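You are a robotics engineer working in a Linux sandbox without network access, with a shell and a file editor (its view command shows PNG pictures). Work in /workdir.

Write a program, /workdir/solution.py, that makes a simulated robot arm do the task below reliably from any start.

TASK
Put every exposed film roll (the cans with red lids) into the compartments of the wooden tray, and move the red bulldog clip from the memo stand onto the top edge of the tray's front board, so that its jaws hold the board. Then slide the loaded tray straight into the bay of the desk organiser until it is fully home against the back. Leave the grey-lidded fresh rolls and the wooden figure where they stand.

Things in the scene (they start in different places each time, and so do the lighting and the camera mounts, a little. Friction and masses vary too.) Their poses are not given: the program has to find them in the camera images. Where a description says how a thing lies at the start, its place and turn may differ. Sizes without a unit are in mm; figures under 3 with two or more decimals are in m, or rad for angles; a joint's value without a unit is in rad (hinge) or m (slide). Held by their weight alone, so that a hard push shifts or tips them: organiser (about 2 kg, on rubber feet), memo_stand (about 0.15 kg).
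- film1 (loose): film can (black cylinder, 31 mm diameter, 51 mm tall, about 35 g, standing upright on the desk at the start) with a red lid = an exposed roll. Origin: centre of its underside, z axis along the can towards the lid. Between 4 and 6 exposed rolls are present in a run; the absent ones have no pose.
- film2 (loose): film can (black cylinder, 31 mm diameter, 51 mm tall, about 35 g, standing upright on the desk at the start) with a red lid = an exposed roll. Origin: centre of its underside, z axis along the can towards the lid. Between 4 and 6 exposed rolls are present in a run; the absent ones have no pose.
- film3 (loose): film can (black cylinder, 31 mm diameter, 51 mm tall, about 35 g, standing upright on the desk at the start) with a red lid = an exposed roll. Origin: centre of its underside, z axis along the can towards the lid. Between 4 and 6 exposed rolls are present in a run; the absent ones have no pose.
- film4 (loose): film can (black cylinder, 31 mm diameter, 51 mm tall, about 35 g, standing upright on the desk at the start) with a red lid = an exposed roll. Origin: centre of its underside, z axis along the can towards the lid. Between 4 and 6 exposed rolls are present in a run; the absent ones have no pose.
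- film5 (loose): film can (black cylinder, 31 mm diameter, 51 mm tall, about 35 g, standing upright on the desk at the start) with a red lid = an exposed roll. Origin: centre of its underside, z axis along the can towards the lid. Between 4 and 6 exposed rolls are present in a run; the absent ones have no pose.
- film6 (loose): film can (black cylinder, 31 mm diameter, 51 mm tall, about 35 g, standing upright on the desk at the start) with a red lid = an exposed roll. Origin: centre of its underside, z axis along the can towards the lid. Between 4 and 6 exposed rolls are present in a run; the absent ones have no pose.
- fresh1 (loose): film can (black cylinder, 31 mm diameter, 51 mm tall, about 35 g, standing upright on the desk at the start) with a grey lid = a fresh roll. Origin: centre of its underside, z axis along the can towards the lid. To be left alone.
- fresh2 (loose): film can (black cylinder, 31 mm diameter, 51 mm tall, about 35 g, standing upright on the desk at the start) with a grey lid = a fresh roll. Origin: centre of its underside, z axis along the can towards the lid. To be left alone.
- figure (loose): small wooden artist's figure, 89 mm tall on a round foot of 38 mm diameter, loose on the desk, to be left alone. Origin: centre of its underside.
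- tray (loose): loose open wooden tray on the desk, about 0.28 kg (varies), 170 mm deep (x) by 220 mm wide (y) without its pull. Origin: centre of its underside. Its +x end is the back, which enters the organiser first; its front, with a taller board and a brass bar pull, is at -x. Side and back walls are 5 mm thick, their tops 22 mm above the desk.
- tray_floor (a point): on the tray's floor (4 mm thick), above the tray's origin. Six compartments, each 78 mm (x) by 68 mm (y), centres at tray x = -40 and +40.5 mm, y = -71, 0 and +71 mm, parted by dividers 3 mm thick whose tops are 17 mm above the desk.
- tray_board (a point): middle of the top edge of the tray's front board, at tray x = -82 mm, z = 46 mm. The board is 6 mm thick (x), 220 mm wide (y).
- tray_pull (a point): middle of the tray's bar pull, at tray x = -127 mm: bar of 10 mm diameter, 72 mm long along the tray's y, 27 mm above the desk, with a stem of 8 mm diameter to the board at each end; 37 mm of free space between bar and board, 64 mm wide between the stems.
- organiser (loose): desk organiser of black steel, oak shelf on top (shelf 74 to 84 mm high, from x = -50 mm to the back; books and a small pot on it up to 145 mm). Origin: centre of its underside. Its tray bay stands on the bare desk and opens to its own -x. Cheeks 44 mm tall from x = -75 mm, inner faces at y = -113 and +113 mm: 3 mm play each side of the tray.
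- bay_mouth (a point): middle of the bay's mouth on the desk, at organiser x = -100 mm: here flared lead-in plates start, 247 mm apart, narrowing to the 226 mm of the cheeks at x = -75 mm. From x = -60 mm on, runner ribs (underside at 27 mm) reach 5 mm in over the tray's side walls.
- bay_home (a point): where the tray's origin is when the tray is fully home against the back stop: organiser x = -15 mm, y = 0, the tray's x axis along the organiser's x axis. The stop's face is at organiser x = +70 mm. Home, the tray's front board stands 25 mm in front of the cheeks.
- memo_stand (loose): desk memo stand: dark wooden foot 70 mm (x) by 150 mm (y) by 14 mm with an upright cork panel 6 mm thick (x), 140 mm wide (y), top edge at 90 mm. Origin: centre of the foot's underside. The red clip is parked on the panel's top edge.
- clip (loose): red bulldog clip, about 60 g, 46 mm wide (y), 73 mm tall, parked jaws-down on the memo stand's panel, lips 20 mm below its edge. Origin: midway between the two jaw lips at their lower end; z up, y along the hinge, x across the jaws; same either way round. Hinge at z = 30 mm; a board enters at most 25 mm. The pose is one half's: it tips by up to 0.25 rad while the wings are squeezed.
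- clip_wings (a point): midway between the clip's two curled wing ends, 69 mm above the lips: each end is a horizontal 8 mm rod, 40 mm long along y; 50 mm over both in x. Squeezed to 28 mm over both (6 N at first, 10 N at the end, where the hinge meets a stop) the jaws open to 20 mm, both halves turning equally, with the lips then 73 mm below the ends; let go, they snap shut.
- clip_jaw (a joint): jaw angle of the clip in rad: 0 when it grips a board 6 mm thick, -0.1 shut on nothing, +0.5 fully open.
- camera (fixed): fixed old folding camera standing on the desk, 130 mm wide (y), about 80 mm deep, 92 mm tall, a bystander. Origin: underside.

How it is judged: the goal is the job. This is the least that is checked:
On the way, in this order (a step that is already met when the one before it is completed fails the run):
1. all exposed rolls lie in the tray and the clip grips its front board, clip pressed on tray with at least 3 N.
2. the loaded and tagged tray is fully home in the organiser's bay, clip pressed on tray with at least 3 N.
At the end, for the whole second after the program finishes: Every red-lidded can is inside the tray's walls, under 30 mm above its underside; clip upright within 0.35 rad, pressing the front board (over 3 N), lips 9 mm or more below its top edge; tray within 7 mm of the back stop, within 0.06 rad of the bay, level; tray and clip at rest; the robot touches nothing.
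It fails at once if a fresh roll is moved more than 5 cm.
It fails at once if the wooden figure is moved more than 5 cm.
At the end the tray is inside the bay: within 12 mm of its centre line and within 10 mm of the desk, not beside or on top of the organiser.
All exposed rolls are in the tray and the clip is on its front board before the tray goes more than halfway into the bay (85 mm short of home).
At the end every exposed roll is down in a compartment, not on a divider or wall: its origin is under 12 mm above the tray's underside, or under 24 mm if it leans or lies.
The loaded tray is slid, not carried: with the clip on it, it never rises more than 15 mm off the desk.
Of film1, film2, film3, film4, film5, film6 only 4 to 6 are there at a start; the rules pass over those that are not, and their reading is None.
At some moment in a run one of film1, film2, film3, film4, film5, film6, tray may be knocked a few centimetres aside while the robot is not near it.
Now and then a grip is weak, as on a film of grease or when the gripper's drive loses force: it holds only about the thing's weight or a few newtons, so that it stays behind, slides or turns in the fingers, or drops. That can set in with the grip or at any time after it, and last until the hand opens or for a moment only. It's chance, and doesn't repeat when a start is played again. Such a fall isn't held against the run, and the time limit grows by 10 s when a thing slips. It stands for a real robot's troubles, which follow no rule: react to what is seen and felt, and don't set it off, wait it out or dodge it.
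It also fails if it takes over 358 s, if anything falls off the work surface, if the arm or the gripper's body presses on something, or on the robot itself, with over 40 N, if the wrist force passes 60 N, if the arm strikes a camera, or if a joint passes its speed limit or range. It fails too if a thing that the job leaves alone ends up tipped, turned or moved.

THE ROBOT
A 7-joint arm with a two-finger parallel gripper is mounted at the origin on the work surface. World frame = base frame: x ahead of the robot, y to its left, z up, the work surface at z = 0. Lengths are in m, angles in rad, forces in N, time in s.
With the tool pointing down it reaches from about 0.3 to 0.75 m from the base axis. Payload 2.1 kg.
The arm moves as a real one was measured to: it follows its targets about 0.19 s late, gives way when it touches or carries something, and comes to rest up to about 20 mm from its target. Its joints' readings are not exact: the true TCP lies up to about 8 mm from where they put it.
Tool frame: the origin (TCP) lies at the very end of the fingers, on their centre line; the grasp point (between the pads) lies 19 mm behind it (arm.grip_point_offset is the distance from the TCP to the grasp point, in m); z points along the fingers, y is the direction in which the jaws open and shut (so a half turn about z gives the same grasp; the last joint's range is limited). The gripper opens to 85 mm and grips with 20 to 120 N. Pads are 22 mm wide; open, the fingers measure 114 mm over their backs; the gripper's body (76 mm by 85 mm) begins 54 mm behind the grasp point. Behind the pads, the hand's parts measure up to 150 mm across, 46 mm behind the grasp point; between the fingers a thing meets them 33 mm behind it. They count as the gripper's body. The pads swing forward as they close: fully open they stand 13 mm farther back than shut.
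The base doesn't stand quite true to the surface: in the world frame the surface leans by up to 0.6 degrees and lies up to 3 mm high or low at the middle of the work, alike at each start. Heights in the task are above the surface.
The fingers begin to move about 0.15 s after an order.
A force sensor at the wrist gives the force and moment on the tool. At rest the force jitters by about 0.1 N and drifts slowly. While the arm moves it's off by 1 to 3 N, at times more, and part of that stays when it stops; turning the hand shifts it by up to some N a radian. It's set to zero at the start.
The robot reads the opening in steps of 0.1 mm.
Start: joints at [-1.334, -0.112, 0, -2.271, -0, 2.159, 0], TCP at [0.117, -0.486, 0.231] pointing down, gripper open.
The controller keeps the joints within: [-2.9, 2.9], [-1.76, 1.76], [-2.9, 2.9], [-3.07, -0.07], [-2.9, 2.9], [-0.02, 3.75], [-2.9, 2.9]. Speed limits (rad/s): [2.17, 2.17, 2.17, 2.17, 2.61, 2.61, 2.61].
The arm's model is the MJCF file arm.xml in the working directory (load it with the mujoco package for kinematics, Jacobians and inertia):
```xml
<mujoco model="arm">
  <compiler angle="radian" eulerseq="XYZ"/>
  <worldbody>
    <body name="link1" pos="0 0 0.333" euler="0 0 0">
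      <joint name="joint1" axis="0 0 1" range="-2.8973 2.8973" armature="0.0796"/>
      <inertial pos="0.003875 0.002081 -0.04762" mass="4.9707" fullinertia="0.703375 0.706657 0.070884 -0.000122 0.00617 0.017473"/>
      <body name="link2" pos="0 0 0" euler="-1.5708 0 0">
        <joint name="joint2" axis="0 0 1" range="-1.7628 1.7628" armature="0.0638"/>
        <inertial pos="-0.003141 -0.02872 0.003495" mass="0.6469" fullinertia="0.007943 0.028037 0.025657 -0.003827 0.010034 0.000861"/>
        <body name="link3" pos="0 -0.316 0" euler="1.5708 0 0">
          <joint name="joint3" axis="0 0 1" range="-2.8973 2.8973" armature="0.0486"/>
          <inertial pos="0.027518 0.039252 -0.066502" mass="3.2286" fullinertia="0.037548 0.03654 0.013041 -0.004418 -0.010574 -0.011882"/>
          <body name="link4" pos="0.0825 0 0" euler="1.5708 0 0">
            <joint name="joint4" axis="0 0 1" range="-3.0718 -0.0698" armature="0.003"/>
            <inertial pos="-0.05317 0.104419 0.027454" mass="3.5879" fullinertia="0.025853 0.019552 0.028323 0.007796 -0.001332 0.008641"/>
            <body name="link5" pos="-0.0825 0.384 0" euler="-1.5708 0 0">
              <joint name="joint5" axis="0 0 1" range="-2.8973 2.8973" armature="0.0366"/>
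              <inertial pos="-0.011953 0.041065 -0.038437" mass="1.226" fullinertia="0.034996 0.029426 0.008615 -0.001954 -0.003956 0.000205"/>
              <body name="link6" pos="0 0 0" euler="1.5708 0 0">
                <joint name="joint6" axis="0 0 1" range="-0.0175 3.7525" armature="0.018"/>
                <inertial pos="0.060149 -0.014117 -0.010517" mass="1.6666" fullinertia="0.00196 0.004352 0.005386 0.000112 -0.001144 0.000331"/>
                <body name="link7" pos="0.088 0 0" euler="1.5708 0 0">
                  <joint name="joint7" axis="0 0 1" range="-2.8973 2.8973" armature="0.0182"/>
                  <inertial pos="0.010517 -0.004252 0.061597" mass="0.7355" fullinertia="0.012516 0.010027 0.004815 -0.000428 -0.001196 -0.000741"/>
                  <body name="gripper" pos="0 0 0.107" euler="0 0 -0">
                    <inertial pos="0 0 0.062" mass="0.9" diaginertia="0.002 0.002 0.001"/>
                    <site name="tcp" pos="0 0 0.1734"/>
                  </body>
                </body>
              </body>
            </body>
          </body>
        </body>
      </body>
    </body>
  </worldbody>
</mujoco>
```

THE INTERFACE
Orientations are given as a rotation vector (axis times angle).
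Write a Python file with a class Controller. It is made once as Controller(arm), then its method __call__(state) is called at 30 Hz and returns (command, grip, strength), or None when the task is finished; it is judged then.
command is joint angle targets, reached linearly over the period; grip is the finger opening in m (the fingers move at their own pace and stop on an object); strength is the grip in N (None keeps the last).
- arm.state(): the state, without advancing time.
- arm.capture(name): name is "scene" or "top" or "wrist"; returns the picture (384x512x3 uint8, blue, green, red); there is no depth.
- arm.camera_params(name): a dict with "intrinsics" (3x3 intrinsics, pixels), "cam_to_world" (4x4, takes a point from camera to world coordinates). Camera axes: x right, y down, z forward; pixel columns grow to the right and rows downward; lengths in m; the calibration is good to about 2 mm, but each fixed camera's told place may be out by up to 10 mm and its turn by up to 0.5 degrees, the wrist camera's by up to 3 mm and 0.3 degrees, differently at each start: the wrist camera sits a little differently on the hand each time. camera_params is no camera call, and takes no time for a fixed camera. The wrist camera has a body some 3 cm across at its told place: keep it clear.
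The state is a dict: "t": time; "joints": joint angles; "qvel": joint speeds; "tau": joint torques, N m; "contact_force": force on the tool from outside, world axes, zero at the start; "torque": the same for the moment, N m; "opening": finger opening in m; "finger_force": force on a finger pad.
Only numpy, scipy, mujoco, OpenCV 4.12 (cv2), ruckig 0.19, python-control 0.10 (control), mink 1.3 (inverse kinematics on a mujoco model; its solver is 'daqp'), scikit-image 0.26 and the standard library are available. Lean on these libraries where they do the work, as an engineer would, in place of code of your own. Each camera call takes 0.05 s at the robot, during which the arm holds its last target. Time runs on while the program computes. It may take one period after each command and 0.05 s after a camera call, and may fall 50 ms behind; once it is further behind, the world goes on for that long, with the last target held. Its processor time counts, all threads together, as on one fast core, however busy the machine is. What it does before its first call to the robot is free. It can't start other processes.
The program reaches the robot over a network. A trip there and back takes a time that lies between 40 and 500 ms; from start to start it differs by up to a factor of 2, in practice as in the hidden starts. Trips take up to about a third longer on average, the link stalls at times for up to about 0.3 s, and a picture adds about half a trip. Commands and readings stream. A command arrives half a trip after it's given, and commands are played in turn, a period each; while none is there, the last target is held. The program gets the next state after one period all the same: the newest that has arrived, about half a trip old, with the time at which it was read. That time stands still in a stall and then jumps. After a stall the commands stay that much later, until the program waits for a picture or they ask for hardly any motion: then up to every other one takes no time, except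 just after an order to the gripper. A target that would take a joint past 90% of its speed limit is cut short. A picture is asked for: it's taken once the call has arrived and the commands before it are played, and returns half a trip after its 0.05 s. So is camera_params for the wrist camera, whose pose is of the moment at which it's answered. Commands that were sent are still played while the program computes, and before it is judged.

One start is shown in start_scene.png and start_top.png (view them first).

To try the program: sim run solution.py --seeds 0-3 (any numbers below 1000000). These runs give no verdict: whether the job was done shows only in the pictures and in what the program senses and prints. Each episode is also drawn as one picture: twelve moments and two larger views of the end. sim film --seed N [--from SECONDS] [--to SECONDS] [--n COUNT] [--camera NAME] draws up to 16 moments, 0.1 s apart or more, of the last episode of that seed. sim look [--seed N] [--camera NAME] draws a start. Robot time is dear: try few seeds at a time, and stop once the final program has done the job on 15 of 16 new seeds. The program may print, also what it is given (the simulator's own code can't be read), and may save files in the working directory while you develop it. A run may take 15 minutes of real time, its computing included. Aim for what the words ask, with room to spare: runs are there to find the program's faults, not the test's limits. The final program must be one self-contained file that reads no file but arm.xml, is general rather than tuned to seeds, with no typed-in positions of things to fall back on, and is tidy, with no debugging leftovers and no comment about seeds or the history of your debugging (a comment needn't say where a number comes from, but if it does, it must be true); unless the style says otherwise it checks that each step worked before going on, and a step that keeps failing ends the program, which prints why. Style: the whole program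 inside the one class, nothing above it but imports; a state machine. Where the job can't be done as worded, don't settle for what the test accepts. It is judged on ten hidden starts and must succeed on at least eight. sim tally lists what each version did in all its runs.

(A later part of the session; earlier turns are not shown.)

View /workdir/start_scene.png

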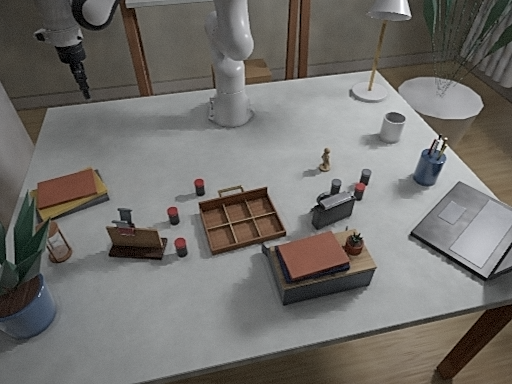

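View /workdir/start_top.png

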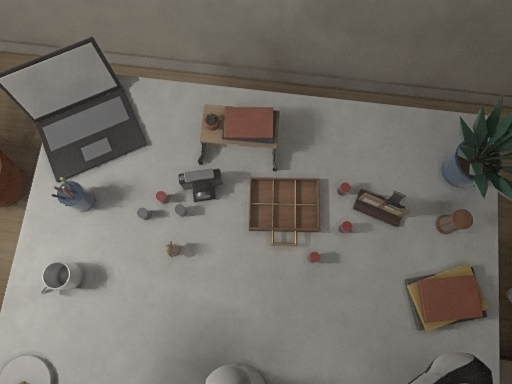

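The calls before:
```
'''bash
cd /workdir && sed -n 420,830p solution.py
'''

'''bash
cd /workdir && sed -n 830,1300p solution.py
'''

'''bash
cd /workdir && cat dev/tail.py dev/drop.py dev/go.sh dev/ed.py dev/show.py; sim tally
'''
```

```text
            goal = self.pull_grasp(self.compose(self.organiser, (x, 0, 0, 0)), press)
            return self.feel(goal, speed, limit, turn=0.1, tare=tare, linger=0)

        free = yield from self.take_pull()
        start, near_home = self.relative(self.organiser, self.tray)[0], self.HOME_X - 0.028
        for x, speed in ((self.ENTRY_X - 0.01, 0.04), (self.ENTRY_X + 0.05, 0.02), (near_home, 0.035)):
            if (x > start or x == near_home) and (yield from slide(x, speed, 6.0, tare=free)):
                yield from self.release_pull()
                raise self.Setback("the tray jammed on its way in", self.recheck("push_home"))
        # Low feet in the bay's back corners stop a level tray 6 mm short, so its back is tipped
        # up over them, as far as the runner ribs allow, by leaning the hand on the pull.
        effort = 1 + 0.2 * self.setbacks["the tray is not home"]
        yield from slide(near_home, 0.02, 20.0, press=0.008 * effort)
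        yield from self.lean_to((-self.clip_side * 0.16 * effort, 0, 0))
        if not (yield from slide(self.HOME_X - 0.008, 0.012, 10.0, 0.008 * effort, free)):
            # The organiser slides at about 10 N, so the stop is felt for as a small rise over the drag.
            yield from slide(self.HOME_X + 0.03, 0.007, 3.0, 0.008 * effort)
        self.halt()
        yield from self.lean_to((0, 0, 0))
        yield from self.release_pull()
        return "check_home"

    def check_home(self):
        self.grip = self.OPEN
        view = yield from self.look_from(self.organiser_viewpoint())
        gap = self.gap_to_stop(view)
        self.report(f"the tray is {1e3 * gap:.1f} mm from the back stop")
        self.tray[:2] = self.compose(self.organiser, (self.HOME_X - gap, self.relative(self.organiser, self.tray)[1], 0, 0))[:2]
        if gap > 0.0035:
            raise self.Setback("the tray is not home", self.recheck("push_home"))
        view = yield from self.look_from(self.board_viewpoint(0.17))
        if self.clip_on(view, self.clip_place(), 0.02) is None:
            raise self.Setback("the clip is no longer on the front board", "check_home")
        self.report("done")
        return None

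    # ------------------------------------------------------------------ shared steps

    def take_hold(self, strength, opening, pace=None):
        """Close on a thing; if the pads do not press as ordered, let go and grip afresh."""
        yield from self.set_grip(0.0, strength, pace)
        for _ in range(2):
            if self.state["opening"] < 0.003 or self.state["finger_force"] > 0.5 * strength:
                return
            self.report("the grip is weak, gripping again")
            yield from self.set_grip(opening, pace=pace)
            yield from self.set_grip(0.0, strength, pace)

    def holds_roll(self):
        return abs(self.state["opening"] - self.roll.width) < 0.008

    def holds_clip(self):
        return 0.02 < self.state["opening"] < 0.034

    def lose_roll(self):
        place = self.hand_pose()[:2]
        self.leads.append(place)
        yield from self.set_grip(self.roll.width + 0.012)
        yield from self.rise()
        if self.distance(place, [self.tray]) < 0.25:
            self.grip = self.OPEN
            yield from self.inspect_load()
        raise self.Setback("the roll slipped out of the hand", "find_roll")

    def clip_place(self):
        return self.compose(self.tray, (self.BOARD_X, self.clip_side * self.CLIP_Y, self.BOARD_Z, 0))

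    def board_viewpoint(self, height):
        """Over the clip's place, with the camera just behind the board so that its top edge is the outline."""
        behind = 0.006 - self.clip_side * self.mount[1, 3]
        return self.compose(self.clip_place(), (behind, 0, height - self.BOARD_Z, self.clip_side * np.pi / 2))

    def tray_viewpoint(self):
        return self.compose([*self.tray[:2], 0.225, self.tray[3]], (0.04, 0, 0, 0))

    def look_at_tray(self, held=None):
        """Measure the tray from above, and again from a better place if it has moved."""
        for _ in range(3):
            view = yield from self.look_from(self.tray_viewpoint(), held)
            before, self.tray = self.tray, self.measure(view, "tray", self.tray)
            if self.distance(self.tray, [before]) < 0.02:
                break
        self.desk_z = self.tray[2]
        for box in (self.TRAY[0], self.PULL):
            self.stamp(self.vacant, self.tray, box, 0.008)
        return view

    def organiser_viewpoint(self):
        return self.compose([*self.organiser[:2], 0.24, self.organiser[3]], (-0.07, 0, 0, 0))

    def look_at_organiser(self):
        for _ in range(2):
            view = yield from self.look_from(self.organiser_viewpoint())
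            self.organiser = self.measure(view, "organiser", self.organiser)

    def inspect_load(self):
        """List the rolls in the tray; any roll in sight that is not seated becomes a lead."""
        view = yield from self.look_at_tray()
        rolls = self.rolls_in(view)
        self.loaded = [roll for roll in rolls if self.over_tray(roll.pose)]
        self.roll_count = max(self.roll_count, len(self.loaded))
        self.leads = [lead for lead in self.leads if not self.over_tray([*lead, 0, 0])]
        for roll in rolls:
            known = [] if self.over_tray(roll.pose) else self.leads + self.dismissed
            if not self.seated(roll) and self.distance(roll.pose, known) > 0.025:
                self.leads.append(roll.pose[:2])

    def pull_grasp(self, tray, press=0.0):
        pose = self.compose(tray, (self.PULL_X, 0, 0, self.clip_side * np.pi / 2))
        pose[2] = self.tray[2] + 0.012 - press
        return pose

    def take_pull(self):
        """Grip the tray's pull; returns the force reading of the free hand."""
        grasp = self.pull_grasp(self.tray)
        self.grip = 0.034
        yield from self.move([*grasp[:2], 0.16, grasp[3]])
        yield from self.move(grasp + (0, 0, 0.055, 0), 0.15)
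        yield from self.settle(0.0015)
        touched = yield from self.feel(grasp, 0.04, 4.0)
        if touched and self.hand_pose()[2] > grasp[2] + 0.008:
            yield from self.rise()
            raise self.Setback("the hand met something on the way down to the pull", self.recheck())
        tare = self.force(8)
        yield from self.take_hold(110.0, 0.025, pace=0.05)
        if not 0.004 < self.state["opening"] < 0.016:
            yield from self.set_grip(0.03)
            yield from self.rise()
            raise self.Setback("the pull is not between the fingers", self.recheck())
        return tare

    def release_pull(self):
        self.halt()
        yield from self.wait(0.5)
        hand = self.hand_pose()
        height = self.tray[2]
        self.tray = self.compose(self.compose(hand, (0, 0, 0, -self.clip_side * np.pi / 2)), (-self.PULL_X, 0, 0, 0))
        self.tray[2] = height
        self.halt()
        yield from self.set_grip(0.03)
        self.trimming = True
        yield from self.move(self.ref + (0, 0, 0.045, 0), 0.06)
        yield from self.rise()

    def recheck(self, if_inside="check_home"):
        inside = self.relative(self.organiser, self.tray)[0] > self.ENTRY_X + 0.04
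        return if_inside if inside else "check_lane"

    # ------------------------------------------------------------------ planning

    def over_tray(self, pose):
        return bool(np.all(np.abs(self.relative(self.tray, pose)[:2]) < (0.087, 0.112)))

    def seated(self, roll):
        """Whether the roll stands or lies flat wholly inside a compartment."""
        if self.tagged and self.distance(roll.pose, [self.clip_place()]) < 0.035:
            return self.over_tray(roll.pose)    # half hidden by the clip, and checked before that came
        x, y, _, yaw = self.relative(self.tray, roll.pose)
        axis = np.abs([np.cos(yaw), np.sin(yaw)])
        extent = self.CAN_RADIUS if roll.standing else axis * self.CAN_HEIGHT / 2 + axis[::-1] * 0.012
        room = (self.CELL_HALF - np.abs(self.CELLS - (x, y)) - extent).min(axis=1).max()
        if roll.standing:
            return roll.pitch > 0 and room > -0.004
        return room > 0.005 or room > -0.004 and -0.13 < roll.pitch < 0.5

    def emptiest_cell(self, view):
        """The middle of the first compartment that shows nothing but wood, in the tray's frame."""
        floor = self.lattice(np.linspace(-0.03, 0.03, 13), np.linspace(-0.025, 0.025, 11), 0.018)
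        can = np.float32((view.black > 0.5) & (view.warm < 0.09) | (view.red > 0.15))
        cover = [self.sample(can, self.project(view, self.to_world(self.tray, floor + (*cell, 0)))).mean()
                 for cell in self.CELLS]
        self.dbg = np.round(cover, 2)
        return self.CELLS[np.argmin(np.maximum(cover, min(cover) + 0.08))]

    def roomier_side(self):
        """The end of the front board where the rolls leave the clip most room."""
        spots = {side: self.compose(self.tray, (self.BOARD_X, side * self.CLIP_Y, 0, 0)) for side in (-1, 1)}
        return max(spots, key=lambda side: self.distance(spots[side], [roll.pose for roll in self.loaded]))

    def stamp(self, grid, pose, box, margin=0.0, value=1):
        x0, x1, y0, y1 = np.add(box[:4], (-margin, margin, -margin, margin))
        corners = self.to_world(pose, [(x0, y0, 0), (x1, y0, 0), (x1, y1, 0), (x0, y1, 0)])
        cv2.fillConvexPoly(grid, np.int32(np.round(self.to_map(corners))), value)

    def stamp_can(self, grid, centre, radius, value=1):
        cv2.circle(grid, np.int32(np.round(self.to_map(centre))).tolist(), round(radius / self.MAP_STEP), value, -1)

    def to_map(self, points):
        return ((np.asarray(points)[..., :2] - self.MAP_ORIGIN) / self.MAP_STEP)[..., ::-1]

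    def standing_things(self, rolls):
        """Map of what has seldom been seen to be bare desk, less the tray, organiser and cans."""
        grid = np.uint8((self.times_bare <= 0.2 * self.times_seen) & (self.vacant == 0))
        self.stamp(grid, self.organiser, (-0.102, 0.075, -0.128, 0.128), 0.008, 0)
        for roll in rolls:
            self.stamp_can(grid, roll.pose, 0.026 if roll.standing else 0.036, 0)
        for centre in self.fresh:
            around = self.ring((0, 0, 0, 0), 0.025, 0, 0.01)[:, :2] + centre
            if self.sample(grid, self.to_map(around)).mean() < 0.35:
                self.stamp_can(grid, centre, 0.024, 0)
        grid = cv2.morphologyEx(grid, cv2.MORPH_OPEN, cv2.getStructuringElement(cv2.MORPH_ELLIPSE, (7, 7)))
        self.stamp(grid, self.stand, self.FOOT)
        return grid

    def clearance(self, grid):
        """A function giving the signed distance from points to the things on a map."""
        field = (cv2.distanceTransform(1 - grid, cv2.DIST_L2, 5)
                 - cv2.distanceTransform(grid, cv2.DIST_L2, 5)) * self.MAP_STEP
        return lambda points: self.sample(field, self.to_map(points))

    def roomiest_grasp(self, roll):
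        """The hand's yaw and the width gripped that leave fingers, knuckles and camera most room."""
        others = roll.neighbours + [r for r in self.loaded if self.distance(r.pose, [roll.pose]) > 0.025]
        tall = self.standing_things(others + [roll])
        self.stamp(tall, self.organiser, self.SHELF)
        low = tall.copy()
        for centre in self.fresh + [other.pose for other in others]:
            self.stamp_can(low, centre, self.CAN_RADIUS + 0.002)
        for box in self.CHEEKS:
            self.stamp(low, self.organiser, box)
        for box in self.TRAY[1:] if self.over_tray(roll.pose) else self.TRAY + [self.PULL]:
            self.stamp(low, self.tray, box)
        if self.tagged:
            self.stamp(tall, self.clip_place(), (-0.025, 0.025, -0.023, 0.023))
        from_low, from_tall = self.clearance(low), self.clearance(tall)
        bearing, across = np.arctan2(roll.pose[1], roll.pose[0]), 2 * self.CAN_RADIUS
        if roll.standing:
            grasps = [(bearing + turn, across) for turn in np.arange(-self.LAST_JOINT, self.LAST_JOINT, 0.05)]
        else:
            grasps = [(roll.pose[3] + k * np.pi / 2, self.CAN_HEIGHT if k % 2 else across) for k in range(-5, 6)]

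        def merit(grasp):
            pose, half = [*roll.pose[:3], grasp[0]], (grasp[1] + self.FINGER_PLAY) / 2
            fingers = self.lattice((-0.012, 0, 0.012), np.outer((-1, 1), (half, half + 0.015)).ravel(), 0)
            knuckles = self.lattice((-0.019, 0, 0.019), np.outer((-1, 1), (0.04, 0.055, 0.068)).ravel(), 0)
            room = np.array([from_low(self.to_world(pose, fingers)).min(),
                             from_tall(self.to_world(pose, knuckles)).min(),
                             from_tall(self.to_world(pose, [(-0.08, 0, 0)])).min()])
            return (-np.maximum(0.025 - room, 0) ** 2 @ (1, 1, 0.15)
                    - 1e-5 * abs(grasp[0] - bearing / 2) - 0.02 * (grasp[1] - across))

        return max((grasp for grasp in grasps if abs(grasp[0] - bearing) <= self.LAST_JOINT), key=merit)

    def plan_slide(self):
        """Tray poses that lead to the bay's centre line with the most room: back off, then across."""
        things = self.standing_things(self.loaded)
        for centre in self.fresh:
            self.stamp_can(things, centre, self.CAN_RADIUS)
        from_things = self.clearance(things)
        lane = self.lattice(np.arange(self.ENTRY_X - 0.085, -0.11, 0.01), np.arange(-0.11, 0.111, 0.01), 0)
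        if from_things(self.to_world(self.organiser, lane[np.abs(lane[:, 1]) < 0.095])).min() < -0.012:
            raise self.Setback("something stands in the lane in front of the bay, so the tray cannot slide in", None)
        for box in self.CHEEKS + [self.SHELF]:
            self.stamp(things, self.organiser, box)
        from_things = self.clearance(things)
        outline = np.vstack([self.ring(self.TRAY[0], 0, 0, 0.012),
                             self.ring((self.PULL_X - 0.055, -0.085, -0.04, 0.04), 0, 0, 0.02)])
        start = self.relative(self.organiser, self.tray) * (1, 1, 0, 1)
        entry = np.array([self.ENTRY_X - 0.012, 0, 0, 0])
        best = (np.inf, None)
        for back, across, turned, stand_off in itertools.product(
                (0, 0.015, 0.03, 0.05, 0.08, 0.12, 0.2), (0, 0.5, 1), (0, 0.5, 1), (0.005, 0.025, 0.05, 0.09)):
            corners = [start, start * (1, 1 - across, 0, 1 - turned) - (back, 0, 0, 0),
                       entry - (stand_off, 0, 0, 0), entry]
            poses = [self.compose(self.organiser, corner) for corner in corners]
            if min(np.linalg.norm(self.pull_grasp(pose)[:2]) for pose in poses[1:]) < 0.27:
                continue
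            steps = np.vstack([np.linspace(a, b, 9)[1:] for a, b in zip(poses, poses[1:])])
            points = np.array([self.to_world(step, outline) for step in steps])
            room = from_things(points).min(axis=1)
            travel = np.linalg.norm(np.diff(points, axis=0), axis=2).max(axis=1).sum()
            squeeze = np.maximum(0.015 - room, 0) ** 2
            cost = squeeze.max() + squeeze.mean() + 1e-4 * (travel + back)
            if cost < best[0]:
                best = (cost, poses[:3])
        if best[1] is None:
            raise self.Setback("the way to the bay leads out of the arm's reach", None)
        # The hand moves in straight lines, so a large turn is split to keep the tray on the plan.
        return [pose for a, b in zip(best[1], best[1][1:]) if not np.allclose(a, b)
                for pose in np.linspace(a, b, 2 + int(abs(b[3] - a[3]) / 0.3))[1:]]

    # ------------------------------------------------------------------ vision

    def hold_still(self):
        self.frozen = True
        yield from self.wait(0.15)
        self.frozen = False

    def look_from(self, pose, held=None, speed=0.35):
        """Go to a viewpoint, take a wrist picture and add it to the desk map."""
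        pose = np.array(pose, float)
        radius = np.linalg.norm(pose[:2])
        pose[:2] *= np.clip(radius, *self.REACH) / radius
        yield from self.move(pose, speed)
        yield from self.settle(0.006)
        view = yield from self.picture("wrist", held)
        self.map_desk(view)
        return view

    def picture(self, name, held=None):
        """A picture as feature images, with the hand and what it holds (half sizes, length) masked."""
        yield from self.hold_still()
        image = self.arm.capture(name)
        if name != "wrist":
            params = self.arm.camera_params(name)
            return self.make_view(image, np.array(params["intrinsics"]), np.array(params["cam_to_world"]))
        state = self.arm.state()
        tool = self.tool_frame(state["joints"])
        lens_from_tool = self.lens @ np.linalg.inv(self.mount)[:3]
        tip = lens_from_tool @ (-0.014, 0, -0.013 * (state["opening"] / self.OPEN) ** 2, 1)
        valid = np.ones(image.shape[:2], np.uint8)
        valid[int(tip[1] / tip[2]):] = 0
        if held:
            x, y, z = held
            corners = np.array(list(itertools.product((-x, x), (-y, y), (-0.02, z), (1,)))) @ lens_from_tool.T
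            cv2.fillConvexPoly(valid, cv2.convexHull(np.int32(corners[:, :2] / corners[:, 2:])), 0)
        return self.make_view(image, self.lens, tool @ self.mount, valid)

    def make_view(self, image, lens, frame, valid=None):
        """Colour features of a picture, with the desk's grey as white."""
        valid = np.ones(image.shape[:2], np.uint8) if valid is None else valid
        pixels = image[valid > 0][::11].astype(np.float32) + 1
        level = pixels.mean(axis=1)
        grey = pixels[np.ptp(pixels, axis=1) < 0.2 * level]
        white = np.median(grey[grey.mean(axis=1) >= np.percentile(grey.mean(axis=1), 35)], axis=0)
        b, g, r = cv2.split(cv2.GaussianBlur(image.astype(np.float32) / white, (0, 0), 0.6))
        value, warm = 0.114 * b + 0.587 * g + 0.299 * r, (r - b) / (r + b + 0.06)
        return types.SimpleNamespace(
            matrix=lens @ np.linalg.inv(frame)[:3], eye=frame[:3, 3], valid=valid,
            value=value, warm=warm, chroma=r - b, tone=np.log(cv2.GaussianBlur(value, (0, 0), 0.8) + 0.1),
            black=np.clip((0.7 - value) / 0.25, 0, 1) * np.clip((0.18 - warm) / 0.08, 0, 1),
            wood=np.clip((warm - 0.06) / 0.04, -1, 1), red=np.maximum(r - g - 1.5 * np.abs(g - b), 0))

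    @staticmethod
    def project(view, points):
        pixels = np.asarray(points) @ view.matrix[:, :3].T + view.matrix[:, 3]
        return pixels[..., :2] / pixels[..., 2:]

    @staticmethod
    def back_project(view, pixel, z):
        ray = np.linalg.solve(view.matrix[:, :3], [*pixel, 1])
        return view.eye + ray * (z - view.eye[2]) / ray[2]

    @staticmethod
    def sample(image, pixels):
        return ndimage.map_coordinates(image, [pixels[..., 1], pixels[..., 0]], output=np.float32, order=1)

    def in_sight(self, view, pose, margin):
        around = self.project(view, pose[:3]) + margin * np.array([(-1, 0), (1, 0), (0, -1), (0, 1)])
        return self.sample(view.valid, around).min() > 0.5

    @staticmethod
    def rectify(view, image, z, origin, step, shape):
        """The image as it lies on the level plane at height z; rows run along x, columns along y."""
        plane = np.array([(0, step, origin[0]), (step, 0, origin[1]), (0, 0, z), (0, 0, 1)])
        return cv2.warpPerspective(image, view.matrix @ plane, (int(shape[1]), int(shape[0])),
                                   flags=cv2.INTER_LINEAR | cv2.WARP_INVERSE_MAP)

    def silhouette(self, view, pose, boxes):
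        mask = np.zeros_like(view.valid)
        for box in boxes:
            corners = self.project(view, self.to_world(pose, list(itertools.product(box[:2], box[2:4], box[4:]))))
            cv2.fillConvexPoly(mask, cv2.convexHull(np.int32(np.round(corners * 16))), 1, shift=4)
        return mask

    def probes(self, thing):
        """Groups of points of a thing, as (points, weight): wood-coloured if positive, not if negative."""
        span = np.linspace
        if thing == "organiser":
            return [(self.lattice(span(-0.043, 0.068, 5), span(-0.113, 0.113, 9), 0.084), 1.0),
                    (self.ring(self.SHELF, 0.012, 0.084, 0.02), -1.0),
                    (self.lattice(span(-0.11, -0.07, 3), span(-0.09, 0.09, 5), 0.084), -0.3)]
        if thing == "stand":
            return [(self.lattice((-0.028, -0.015, 0.015, 0.028), span(-0.068, 0.068, 8), 0.014), 1.0),
                    (self.lattice((0,), span(-0.064, 0.064, 8), 0.08), 0.2),
                    (self.ring(self.FOOT, 0.011, 0.007, 0.015), -1.0),
                    (self.ring(self.FOOT, 0.03, 0.007, 0.025), -0.5)]
        return [(self.ring(self.TRAY[0], -0.007, 0.02, 0.015), 0.7),
                (self.lattice(span(-0.06, 0.06, 5), span(-0.08, 0.08, 5), 0.01), 0.3),
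                (self.ring(self.TRAY[0], 0.012, 0.02, 0.015), -1.0),
                (self.lattice((self.PULL_X,), span(-0.035, 0.035, 6), 0.027), 0.25)]

    def locate(self, view, thing, near, reach, turns, step):
        """Search round a pose for the one where the probes fit best; returns it and the fit, up to 1."""
        half, pad = np.int32(np.round(np.divide(reach, step))), round(0.17 / step)
        size, origin = 2 * half + 1, near[:2] - (half + pad) * step
        wood = view.wood * view.valid
        layers = [(points, weight / len(points),
                   self.rectify(view, wood, near[2] + points[0, 2], origin, step, size + 2 * pad))
                  for points, weight in self.probes(thing)]
        best = (-np.inf, None)
        for yaw in near[3] + turns:
            score = np.zeros(size, np.float32)
            for points, weight, layer in layers:
                cells = np.int32(np.round(self.to_world((0, 0, 0, yaw), points)[:, :2] / step)) + pad
                score += weight * sum(layer[i:i + size[0], j:j + size[1]] for i, j in cells)
            cell = np.unravel_index(np.argmax(score), score.shape)
            if score[cell] > best[0]:
                best = (score[cell], np.r_[near[:2] + (cell - half) * step, near[2], yaw])
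        return best[1], best[0] / sum(abs(weight) * len(points) for points, weight, _ in layers)

    def measure(self, view, thing, near, search=True):
        """A thing's pose in a wrist picture: a coarse search, then a fit of its outline to the edges."""
        pose, score = near, 1.0
        if search:
            reach, turn = (0.07, 0.44) if thing == "tray" else (0.035, 0.2)
            pose, score = self.locate(view, thing, near, (reach, reach), np.arange(-turn, turn + 0.01, 0.04), 0.003)
        boxes = {"organiser": [self.SHELF], "stand": [self.FOOT]}.get(thing, self.TRAY)
        edges = [(a, b) for box in boxes for z in box[4:] for a, b in (
            *(((x, box[2], z), (x, box[3], z)) for x in box[:2]),
            *(((box[0], y, z), (box[1], y, z)) for y in box[2:4]))]
```

```text
            *(((box[0], y, z), (box[1], y, z)) for y in box[2:4]))]
        points, tangents = map(np.array, zip(*(
            (point, np.subtract(b, a)) for a, b in edges
            for point in np.linspace(a, b, 3 + int(np.linalg.norm(np.subtract(b, a)) / 0.005))[1:-1])))
        feature = {"stand": -np.log(view.value + 0.05), "tray": np.clip(view.warm / 0.15, 0, 1),
                   "organiser": view.chroma}[thing]
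        for width in (12, 6, 4, 2) if search else (2, 2):
            pixels = self.project(view, self.to_world(pose, points))
            along = self.project(view, self.to_world(pose, points + 0.01 * tangents)) - pixels
            normals = along[:, ::-1] * (1, -1) / np.linalg.norm(along, axis=1, keepdims=True)
            mask = self.silhouette(view, pose, boxes)
            inward = self.sample(mask, pixels + 1.8 * normals) - self.sample(mask, pixels - 1.8 * normals)
            normals *= np.sign(inward)[:, None]
            offsets = np.arange(-width - 1, width + 1.1, 0.25)
            lines = pixels[:, None] + offsets[:, None] * normals[:, None]
            # Colour finds the right edge; brightness, which is sharper, places it.
            profile = self.sample(view.value if width == 2 else feature, lines)
            rise = profile[:, 8:] - profile[:, :-8]
            rise = np.abs(rise) if width == 2 else rise
            used = (np.abs(inward) > 0.9) & (self.sample(view.valid, lines).min(axis=1) > 0.99) & (rise.max(axis=1) > 0.03)
            if score < 0.25 or used.sum() < 25:
                raise self.Setback(f"the {thing} is not to be seen where it was", self.name)
            found = (pixels + offsets[4 + rise.argmax(axis=1), None] * normals)[used]

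            def misfit(candidate):
                gaps = (self.project(view, self.to_world(candidate, points[used])) - found) * normals[used]
                return np.r_[gaps.sum(axis=1), (candidate - pose) * (30, 30, 0, 5), np.full(8, (candidate[2] - near[2]) / 0.015)]

            pose = optimize.least_squares(misfit, pose, loss="soft_l1", f_scale=0.5, x_scale=(1, 1, 1, 10)).x
        return pose

    def clip_on(self, view, edge, reach):
        """Where the clip sits upright on a board's top edge, as a pose on that edge, or None."""
        shifts = np.arange(-reach, reach, 0.0005)[:, None, None] * np.array([0, 1, 0])

        def seen(image, xs, ys, z):
            pixels = self.project(view, self.to_world(edge, shifts + self.lattice(xs, ys, z)))
            return self.sample(image, pixels).mean(axis=1)

        neutral = np.clip((0.16 - view.warm) / 0.08, 0, 1)
        black, grey = (neutral * np.clip((level - view.value) / 0.15, 0, 1) for level in (0.65, 0.95))
        hinge = seen(black, (-0.002, 0.002), np.linspace(-0.021, 0.021, 22), 0.011)
        beyond = seen(black, (-0.002, 0.002), np.outer((-1, 1), np.linspace(0.023, 0.031, 5)).ravel(), 0.011)
        wings = np.minimum(*(seen(grey, side * np.array([0.009, 0.013]), np.linspace(-0.012, 0.012, 5), 0.033)
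                             for side in (-1, 1)))
        best = np.argmax(hinge - 0.5 * beyond + 0.2 * wings)
        self.dbg = np.round([shifts[best, 0, 1], hinge[best], beyond[best], wings[best]], 4)
        if hinge[best] - beyond[best] < 0.3 or hinge[best] < 0.6 or wings[best] < 0.6:
            return None
        return self.compose(edge, (*shifts[best, 0], 0))

    def gap_to_stop(self, view):
        """How far the tray is from home, from the distance between its pull and the shelf's edge."""
        def profile(image, middle, ys, z):
            xs = middle + np.arange(-0.015, 0.015, 0.00025)
            pixels = self.project(view, self.to_world(self.organiser, self.lattice(xs, ys, z)))
            return xs, np.median(self.sample(image, pixels).reshape(len(xs), -1), axis=1)

        x = self.relative(self.organiser, self.tray)[0]
        xs, brass = profile(view.chroma, x + self.PULL_X, np.linspace(-0.022, 0.022, 12), 0.027)
        bar = xs[brass >= (brass.max() + brass.min()) / 2].mean()
        xs, light = profile(view.value, self.SHELF[0], np.linspace(-0.1, 0.1, 60), 0.079)
        shelf = xs[8 + np.argmax(light[16:] - light[:-16])]
        if np.ptp(brass) < 0.1:
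            raise self.Setback("the pull is not to be seen where it was", self.name)
        return (shelf - self.SHELF[0]) - (bar - self.PULL_X - self.HOME_X)

    def red_spots(self, view):
        """Small red things in the top picture, other than the parked clip, as (place, redness)."""
        redness = cv2.morphologyEx(view.red, cv2.MORPH_TOPHAT, np.ones((19, 19), np.uint8))
        alone = view.red > 3.5 * cv2.blur(view.red, (27, 27))
        peaks = (redness > 0.12) & alone & (redness == cv2.dilate(redness, np.ones((11, 11), np.uint8)))
        spots = []
        for row, column in np.argwhere(peaks):
            place = self.back_project(view, (column, row), self.CAN_HEIGHT)[:2]
            on_stand = self.relative(self.stand, [*self.back_project(view, (column, row), 0.085), 0])
            if (0.2 < np.linalg.norm(place) < 0.8 and place[0] > 0 and np.any(np.abs(on_stand[:2]) > (0.022, 0.08))
                    and self.distance(place, [other for other, _ in spots]) > 0.025):
                spots.append((place, redness[row, column]))
        return spots

    def rolls_in(self, view):
        """The exposed rolls in a wrist picture, however they stand or lie.

        A roll's pose is the point of the desk or floor under its middle, with the yaw of its lid;
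        its pitch is the lid's elevation.
        """
        labels, count = ndimage.label((view.red > 0.09) & (view.valid > 0))
        rolls = []
        for label in range(1, count + 1):
            patch = labels == label
            if patch.sum() < 40:
                continue
            patch &= view.red > 0.5 * np.percentile(view.red[patch], 80)
            cut_off = (cv2.dilate(np.uint8(patch), np.ones((5, 5), np.uint8)) > view.valid).any()
            if cut_off or patch[0].any() or patch[:, [0, -1]].any() or patch.sum() > 6000:
                continue
            for _ in range(2):      # two lids that touch make one patch
                roll = self.fit_roll(view, patch) if patch.sum() > 35 else None
                if roll is None or self.distance(roll.pose, [other.pose for other in rolls]) < 0.02:
                    break
                rolls.append(roll)
        # A roll on its head shows no red from straight above, only a black disc.
        self.upturned += [roll.pose for roll in rolls if roll.pitch < -1]
        for centre, _ in self.discs(view, (0.15, 0.55), (-0.1, 0.15), 0.6) if self.upturned else []:
            if self.distance(centre, self.upturned) < 0.015 and self.distance(centre, [r.pose for r in rolls]) > 0.025:
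                rolls.append(self.make_roll(centre, 0.0, -np.pi / 2))
        return rolls

    def make_roll(self, place, yaw, pitch):
        floor = self.desk_z + (self.FLOOR_Z if self.over_tray([*place, 0, 0]) else 0)
        return types.SimpleNamespace(pose=np.r_[place, floor, yaw], pitch=pitch, standing=abs(pitch) > 1)

    def draw_roll(self, view, roll, corner, size):
        """Masks of what is seen of a roll's lid and body, in a square of the picture."""
        c, s = np.cos(roll.pitch), np.sin(roll.pitch)
        half, rim = self.CAN_HEIGHT / 2, self.CAN_HEIGHT / 2 - self.LID_HEIGHT
        axis, middle = np.array([c, 0, s]), np.array([0, 0, half * abs(s) + self.CAN_RADIUS * abs(c)])
        angles = np.linspace(0, 2 * np.pi, 16, endpoint=False)
        circle = middle + self.CAN_RADIUS * np.c_[-s * np.cos(angles), np.sin(angles), c * np.cos(angles)]
        rims = self.project(view, self.to_world(roll.pose, circle + np.multiply.outer((-half, rim, half), axis)[:, None]))
        body, lid = (cv2.fillConvexPoly(np.zeros((size, size), np.uint8),
                                        cv2.convexHull(np.int32((pair.reshape(-1, 2) - corner) * 16)), 1, shift=4) > 0
                     for pair in (rims[:2], rims[1:]))
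        if (self.relative(roll.pose, [*view.eye, 0])[:3] - middle) @ axis > rim:
            return lid, body & ~lid
        return lid & ~body, body

    def fit_roll(self, view, patch):
        """The roll that best explains a red patch and the black beside it; its lid is taken off the patch."""
        middle, size = np.argwhere(patch).mean(axis=0)[::-1], 161
        corner = np.int32(middle) - size // 2
        red, black = (cv2.getRectSubPix(np.float32(image), (size, size), np.int32(middle).tolist())
                      for image in (patch, view.black))
        for_lid, for_body = 2 * red - 1, black - 0.5 - red

        def merit(roll):
            lid, body = self.draw_roll(view, roll, corner, size)
            return for_lid[lid].sum() + for_body[body].sum()

        def guess(yaw, pitch):
            """The roll in this attitude whose lid is seen at the patch."""
            roll = self.make_roll(self.back_project(view, middle, 0.03)[:2], yaw, pitch)
            for _ in range(2):
                seen = np.argwhere(self.draw_roll(view, roll, corner, size)[0])
                if len(seen):
                    at = self.back_project(view, seen.mean(axis=0)[::-1] + corner, 0.03)
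                    roll = self.make_roll(roll.pose[:2] + (self.back_project(view, middle, 0.03) - at)[:2], yaw, pitch)
            return roll

        def polish(roll):
            def moved(change):
                pitch = roll.pitch if roll.standing else np.clip(roll.pitch + 0.2 * change[3], -0.6, 0.6)
                return self.make_roll(roll.pose[:2] + 0.004 * change[:2], roll.pose[3] + 0.2 * change[2], pitch)

            return moved(optimize.minimize(lambda change: -merit(moved(change)), np.zeros(4), method="Nelder-Mead", options={
                "initial_simplex": np.vstack([np.zeros(4), np.eye(4)]), "xatol": 0.05, "fatol": 1, "maxfev": 120}).x)

        roll = guess(0.0, np.pi / 2)
        lid, body = self.draw_roll(view, roll, corner, size)
        if red[lid].sum() < 0.87 * (lid | (red > 0)).sum():
            lying = sorted((guess(yaw, pitch) for yaw in np.arange(-np.pi, np.pi, 0.35) for pitch in (-0.3, 0.3)), key=merit)
            roll = max([polish(start) for start in [roll, guess(0.0, -np.pi / 2), *lying[-3:]]], key=merit)
            lid, body = self.draw_roll(view, roll, corner, size)
            evidence = red[lid].sum() / max(lid.sum(), 1), black[body].sum() / max(body.sum(), 1)
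            roll.dbg = np.round(evidence, 2)
            if evidence[0] < 0.5 or evidence[1] < (0.2 if roll.pitch > 1 else 0.55) or self.near_clip(view, middle):
                return None
        rows, columns = np.nonzero(cv2.dilate(np.uint8(lid), np.ones((7, 7), np.uint8)))
        patch[np.clip(rows + corner[1], 0, patch.shape[0] - 1), np.clip(columns + corner[0], 0, patch.shape[1] - 1)] = False
        return roll

    def near_clip(self, view, pixel):
        """Whether a pixel shows the place of the clip's jaws."""
        if self.tagged:
            edge, half = self.clip_place(), 0.035
        else:
            edge, half = self.compose(self.stand, (0, 0, self.PANEL_Z, 0)), 0.08
        x, y = self.relative(edge, [*self.back_project(view, pixel, edge[2] - 0.005), 0])[:2]
        return abs(x) < 0.018 and abs(y) < half

    def discs(self, view, values, tints, least):
        """Even discs of a can's size and height, within a range of value and of tint, as (place, weight)."""
        step, shape, origin = 0.0015, (360, 360), view.eye[:2] - 0.27
        tone, warm, valid = (self.rectify(view, image, self.desk_z + self.CAN_HEIGHT, origin, step, shape)
                             for image in (view.tone, view.warm, view.valid))
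        rim = []
        for angle in np.linspace(0, 2 * np.pi, 16, endpoint=False):
            inner, outer = (cv2.warpAffine(tone, np.float32([(1, 0, r * np.cos(angle)), (0, 1, r * np.sin(angle))]), shape)
                            for r in ((self.CAN_RADIUS - 0.002) / step, (self.CAN_RADIUS + 0.002) / step))
            rim.append(np.minimum(np.abs(outer - inner), 0.15) / 0.15)
        mean, square, tint = (cv2.blur(image, (13, 13)) for image in (tone, tone ** 2, warm))
        value = np.exp(mean) - 0.1
        even = (square - mean ** 2 < 0.04 ** 2) & (values[0] < value) & (value < values[1]) & (tints[0] < tint) & (tint < tints[1])
        score = np.mean(rim, axis=0) * even * cv2.erode(valid, np.ones((23, 23), np.uint8))
        peaks = np.argwhere((score > least) & (score == cv2.dilate(score, np.ones((21, 21), np.uint8))))
        return [(origin + cell * step, score[tuple(cell)] ** 2 * abs(tint[tuple(cell)])) for cell in peaks]

    def map_desk(self, view):
        """Add the bare desk and the grey lids in a wrist picture to the desk map."""
        slope = np.hypot(cv2.Sobel(view.tone, cv2.CV_32F, 1, 0), cv2.Sobel(view.tone, cv2.CV_32F, 0, 1)) / 8
        tint = cv2.GaussianBlur(view.warm, (0, 0), 1.5)
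        plain = np.uint8((tint > -0.03) & (tint < 0.06) & (view.value > 0.45) & (slope < 0.05)) * view.valid
        on_desk, seen = (self.rectify(view, image, self.desk_z, self.MAP_ORIGIN, self.MAP_STEP, self.MAP_SHAPE)
                         for image in (plain, view.valid))
        # Small plain patches, such as a metal top, belong to things.
        labels, _ = ndimage.label(cv2.erode(on_desk, np.ones((3, 3), np.uint8)))
        large = np.bincount(labels.ravel()) * self.MAP_STEP ** 2 > 0.005
        large[0] = False
        self.times_bare += cv2.dilate(np.uint8(large[labels]), np.ones((3, 3), np.uint8))
        self.times_seen += seen
        # Of all bluish grey discs seen so far, the two best attested are the fresh rolls.
        self.grey_lids += self.discs(view, (0.45, 2.0), (-0.1, -0.015), 0.55)
        self.fresh, left = [], self.grey_lids
        while left and len(self.fresh) < 2:
            groups = [[lid for lid in left if self.distance(lid[0], [centre]) < 0.015] for centre, _ in left]
            centres, weights = zip(*max(groups, key=lambda group: sum(weight for _, weight in group)))
            self.fresh.append(np.average(centres, axis=0, weights=weights))
            left = [lid for lid in left if self.distance(lid[0], self.fresh) > 0.03]

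    # ------------------------------------------------------------------ geometry

    @staticmethod
    def to_world(pose, points):
        c, s = np.cos(pose[3]), np.sin(pose[3])
        return np.asarray(points) @ np.array([(c, s, 0), (-s, c, 0), (0, 0, 1)]) + pose[:3]

    def compose(self, pose, local):
        return np.r_[self.to_world(pose, local[:3]), pose[3] + local[3]]

    def relative(self, frame, pose):
        return np.r_[self.to_world((0, 0, 0, -frame[3]), np.subtract(pose[:3], frame[:3])), pose[3] - frame[3]]

    @staticmethod
    def distance(place, others):
        """Distance in plan to the nearest of the others."""
        return min((np.hypot(place[0] - other[0], place[1] - other[1]) for other in others), default=np.inf)

    @staticmethod
    def lattice(xs, ys, z):
        return np.array([(x, y, z) for x in xs for y in ys])

    def ring(self, box, margin, z, spacing):
        x0, x1, y0, y1 = np.add(box[:4], (-margin, margin, -margin, margin))
        xs, ys = (np.linspace(a, b, 2 + int((b - a) / spacing)) for a, b in ((x0, x1), (y0, y1)))
        return np.vstack([self.lattice(xs, (y0, y1), z), self.lattice((x0, x1), ys[1:-1], z)])

    # ------------------------------------------------------------------ motion

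    def tool_frame(self, joints):
        self.data.qpos[:] = joints
        mujoco.mj_kinematics(self.model, self.data)
        frame = np.eye(4)
        frame[:3, :3], frame[:3, 3] = self.data.site("tcp").xmat.reshape(3, 3), self.data.site("tcp").xpos
        return frame

    def hand_pose(self):
        q = self.state["joints"]
        frame, rough = self.tool_frame(q), q[0] + q[2] - q[6]
        yaw = np.arctan2(frame[1, 0], frame[0, 0])
        return np.r_[frame[:3, 3], rough + (yaw - rough + np.pi) % (2 * np.pi) - np.pi]

    def solve_ik(self):
        turn = mink.SO3.from_z_radians(self.ref[3]) @ mink.SO3.from_x_radians(np.pi) @ mink.SO3.exp(self.lean)
        self.tool_task.set_target(mink.SE3.from_rotation_and_translation(turn, self.ref[:3]))
        self.config.update(self.q_ref)
        for _ in range(2):
            tasks = [self.tool_task, self.elbow_task]
            self.config.integrate_inplace(mink.solve_ik(self.config, tasks, 1.0, "daqp", 1e-6), 1.0)
        return self.config.q.copy()

    def servo(self):
        """Joint targets that make the soft arm follow the reference in spite of friction and sag."""
        if self.frozen:
            return self.command
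        q = self.solve_ik()
        speed, self.q_ref = (q - self.q_ref) / self.DT, q
        self.trail.append(q)
        self.tool_frame(q)
        mujoco.mj_comPos(self.model, self.data)
        jacobian = np.zeros((6, 7))
        mujoco.mj_jacBody(self.model, self.data, jacobian[:3], jacobian[3:], self.model.body("gripper").id)
        stiffness = np.diag(self.K_JOINT) + jacobian.T * self.K_FLANGE @ jacobian
        damping = np.diag(self.D_JOINT) + jacobian.T * self.D_FLANGE @ jacobian
        # Readings come late, so the error is taken from the nearest recent reference.
        errors = np.array(self.trail)[:-4] - self.state["joints"]
        error = errors[np.argmin(np.einsum("ij,jk,ik->i", errors, stiffness, errors))]
        # Friction is cancelled along a joint's motion, or towards its reference while that rests.
        wanted = np.clip((0.6 * speed + error / (1 + (speed / 0.01) ** 2)) / 0.0015, -1, 1)
        self.nudge += 0.5 * (wanted - self.nudge)
        if self.trimming and np.abs(q - self.trail[0]).max() < 0.04:
            self.trim += 0.8 * self.DT * np.clip(stiffness @ error, -0.4, 0.4)
            self.trim = np.clip(self.trim, -self.FRICTION, self.FRICTION)
        torque = (self.BIAS + self.SAG * jacobian[2] + self.trim
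                  + 0.9 * self.FRICTION * self.nudge + 0.7 * damping @ speed)
        self.command = q + np.linalg.solve(stiffness, torque)
        return self.command

    def wait(self, seconds):
        for _ in range(round(seconds / self.DT)):
            yield

    def halt(self):
        """Put the reference where the hand is."""
        self.ref = self.hand_pose()
        self.q_ref = self.solve_ik()
        self.trail.extend([self.q_ref] * self.trail.maxlen)

    def move(self, goal, speed=0.35, turn=1.2, until=None):
        """Move the reference in a straight line; returns True if `until` cut that short."""
        plan = ruckig.InputParameter(4)
        plan.current_position, plan.target_position = list(self.ref), list(goal)
        plan.max_velocity = [speed] * 3 + [turn]
        plan.max_acceleration, plan.max_jerk = [0.6] * 3 + [2.5], [3.0] * 3 + [12.0]
        plan.synchronization = ruckig.Synchronization.Phase
        path = ruckig.Trajectory(4)
        ruckig.Ruckig(4).calculate(plan, path)
        for t in np.arange(0, path.duration, self.DT) + self.DT:
            if until and until():
                self.halt()
                return True
            self.ref = np.array(path.at_time(min(t, path.duration))[0])
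            yield
        return False

    def lean_to(self, lean, seconds=1.0):
        """Lean the hand about its fingertips, by a rotation vector in the tool's frame."""
        start = self.lean
        for phase in np.linspace(0, np.pi, round(seconds / self.DT)):
            self.lean = start + (lean - start) * (1 - np.cos(phase)) / 2
            yield

    def rise(self, until=None):
        self.trimming = True
        yield from self.move([*self.ref[:2], max(self.ref[2], self.TRAVEL_Z), self.ref[3]], 0.25, until=until)

    def settle(self, tolerance):
        """Wait until the hand rests on its reference, or as near as it gets."""
        for tick in range(round(2.0 / self.DT)):
            near = np.linalg.norm((self.hand_pose() - self.ref) * (1, 1, 0.5, 0.1)) < tolerance
            if tick > 6 and near and np.abs(self.state["qvel"]).max() < 0.015:
                return
            yield

    def force(self, samples):
        return np.mean(list(self.forces)[-samples:], axis=0)

    def feel(self, goal, speed, limit, turn=0.5, along=True, tare=None, linger=0.5):
        """A guarded move; returns True if the force against it (or any way) rose past the limit."""
        self.trimming = False
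        tare = self.force(8) if tare is None else tare
        heading = (goal - self.ref)[:3] / max(np.linalg.norm((goal - self.ref)[:3]), 1e-9)

        def touching():
            force = self.force(4) - tare
            return np.linalg.norm(force) > (2.5 * limit if along else limit) or along and -force @ heading > limit

        if (yield from self.move(goal, speed, turn, touching)):
            return True
        for _ in range(round(linger / self.DT)):
            if touching():
                self.halt()
                return True
            yield
        return False

    def set_grip(self, opening, strength=None, pace=None):
        """Order the fingers, gradually if a pace is given, and wait until they have stopped."""
        self.strength = strength or self.strength
        if pace:
            start = self.state["opening"]
            for self.grip in np.linspace(start, opening, 2 + int(abs(opening - start) / pace / self.DT)):
                yield
        self.grip = opening
        since, last = self.state["t"] + 0.4, self.state["opening"]
        deadline = since + 2.5
        while self.state["t"] < min(since + 0.2, deadline):
            if abs(self.state["opening"] - last) > 0.0003:
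                since, last = self.state["t"], self.state["opening"]
            yield
```

```text


import pickle, os, time; np.set_printoptions(suppress=True,linewidth=200)
_Base = Controller
class Controller(_Base):
    def __init__(s, arm):
        s.pics=[]; s.log=[]; s.notes=[]
        super().__init__(arm)
        cap=arm.capture
        s._id=os.urandom(4).hex(); print('ID',s._id)
    def make_view(s,image,lens,frame,valid=None):
        s.pics.append(dict(im=image,lens=lens,frame=frame,valid=None if valid is None else valid.copy(),t=s.state['t'],name=s.name,tray=s.tray,org=s.organiser,stand=s.stand,desk_z=s.desk_z,side=s.clip_side,tagged=s.tagged))
        return super().make_view(image,lens,frame,valid)
    def note(s,*a): s.notes.append(f"{s.state['t']:.1f} [{len(s.pics)-1}] {s.name} "+' '.join(str(np.round(x,4)) if isinstance(x,np.ndarray) else str(x) for x in a))
    def measure(s,v,thing,near,*a,**k):
        p=super().measure(v,thing,near,*a,**k); s.note(thing,p); return p
    def clip_on(s,v,e,x):
        r=super().clip_on(v,e,x); s.note('clip',r,getattr(s,'dbg',None)); return r
    def rolls_in(s,v):
        R=super().rolls_in(v); s.note('rolls',[(r.pose[[0,1,3]].round(3).tolist(),round(float(r.pitch),2),bool(s.seated(r))) for r in R]); return R
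    def roomiest_grasp(s,r):
        y=super().roomiest_grasp(r); s.note('yaw',np.array(y)); return y
    def emptiest_cell(s,v):
        y=super().emptiest_cell(v); s.note('cell',y,getattr(s,'dbg',0)); return y
    def plan_slide(s):
        p=super().plan_slide(); s.note('plan',np.array([s.relative(s.organiser,x) for x in [s.tray]+p])); return p
    def feel(s,goal,*a,**k):
        r=yield from super().feel(goal,*a,**k); s.note('feel',r,s.hand_pose()-goal); return r
    def set_grip(s,*a,**k):
        yield from super().set_grip(*a,**k); s.note('grip',a,round(s.state['opening'],4),round(s.state['finger_force'],1))
    def dump(s):
        pickle.dump(dict(pics=s.pics,log=s.log,notes=s.notes,map=(s.times_seen,s.times_bare,s.vacant,s.fresh),things=s.standing_things([]) if s.stand is not None else None),open(f'dev/d/r{s._id}.pkl','wb'))
    def __call__(s,st):
        try: r=super().__call__(st)
        except Exception:
            import traceback; print(traceback.format_exc()); r=None
        s.log.append(dict(st,ref=s.ref.copy(),p=s.hand_pose(),name=s.name,grip=s.grip,trim=s.trim.copy()))
        if r is None or st['t']>s.__dict__.get('_next',1e9): s.dump()
        return r

_B2=Controller
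class Controller(_B2):
    n=0;t0=None;until=-1;prev=None
    def __call__(s,st):
        r=super().__call__(st)
        if r is None: return r
        if s.name=='place_roll' and s.prev!='place_roll': s.n+=1;s.t0=st['t']
        s.prev=s.name
        if s.name=='place_roll' and s.t0 and ((s.n==1 and st["t"]>s.t0+.45) or (s.n==4 and st["t"]>s.t0+1.2)):
            s.until=st['t']+.35;s.t0=None;print('DROP',st['t'])
        return (r[0],.04,r[2]) if st['t']<s.until else r
cd /workdir; cat solution.py dev/tail.py $2 > dev/run.py; sim run dev/run.py --seeds $1 2>&1 | tee dev/last.txt
awk '/^seed .*:/{s=$2; sub(":","",s)} /ID /{system("mv dev/d/r"$2".pkl dev/d/s"s".pkl")}' dev/last.txt
s=open('/workdir/solution.py').read()
def R(a,b):
    global s
    assert s.count(a)==1,(s.count(a),a)
    s=s.replace(a,b)
def B(a,b,new):
    global s
    i=s.index(a);j=s.index(b,i);s=s[:i]+new+s[j:]
def W(): open('/workdir/solution.py','w').write(s)
import sys,pickle,numpy as np,cv2
D=pickle.load(open(f'dev/d/s{sys.argv[1]}.pkl','rb'))
if len(sys.argv)==2: print('\n'.join(D['notes']))
else:
    idx=[i for a in sys.argv[2:] for i in (range(int(a.split('-')[0]),int(a.split('-')[1])+1) if '-' in a else [int(a)]) if i<len(D['pics'])]
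    ims=[cv2.putText(D['pics'][i]['im'].copy(),f"{i} {D['pics'][i]['name']} {D['pics'][i]['t']:.0f}",(5,375),0,.6,(0,255,255),1) for i in idx]
    n=min(4,len(ims));ims+=[ims[0]*0]*(-len(ims)%n)
    cv2.imwrite('/tmp/m.png',np.vstack([np.hstack(ims[i:i+n]) for i in range(0,len(ims),n)]))
version 1, dev/probe1.py: 1 runs, on seeds 0; peak wrist force 2 N, highest fall 0 mm, largest shift of a thing to be left alone 0 mm
version 2, dev/probe2.py: 1 runs, on seeds 0; peak wrist force 3 N, highest fall 0 mm, largest shift of a thing to be left alone 0 mm
version 3, dev/run.py: 1 runs, on seeds 0; peak wrist force 11 N, highest fall 0 mm, largest shift of a thing to be left alone 0 mm
version 4, dev/run.py: 4 runs, on seeds 1-4; peak wrist force 14 N, highest fall 0 mm, largest shift of a thing to be left alone 2 mm
version 5, dev/run.py: 1 runs, on seeds 0; peak wrist force 5 N, highest fall 0 mm, largest shift of a thing to be left alone 0 mm
version 6, dev/run.py: 1 runs, on seeds 0; peak wrist force 9 N, highest fall 0 mm, largest shift of a thing to be left alone 0 mm
version 7, dev/run.py: 1 runs, on seeds 0; peak wrist force 9 N, highest fall 0 mm, largest shift of a thing to be left alone 0 mm
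version 8, dev/run.py: 4 runs, on seeds 5-8; peak wrist force 23 N, highest fall 149 mm, largest shift of a thing to be left alone 0 mm
version 9, dev/run.py: 4 runs, on seeds 5-8; peak wrist force 60 N, highest fall 589 mm, largest shift of a thing to be left alone 117 mm
The program as it stands hasn't run.
```

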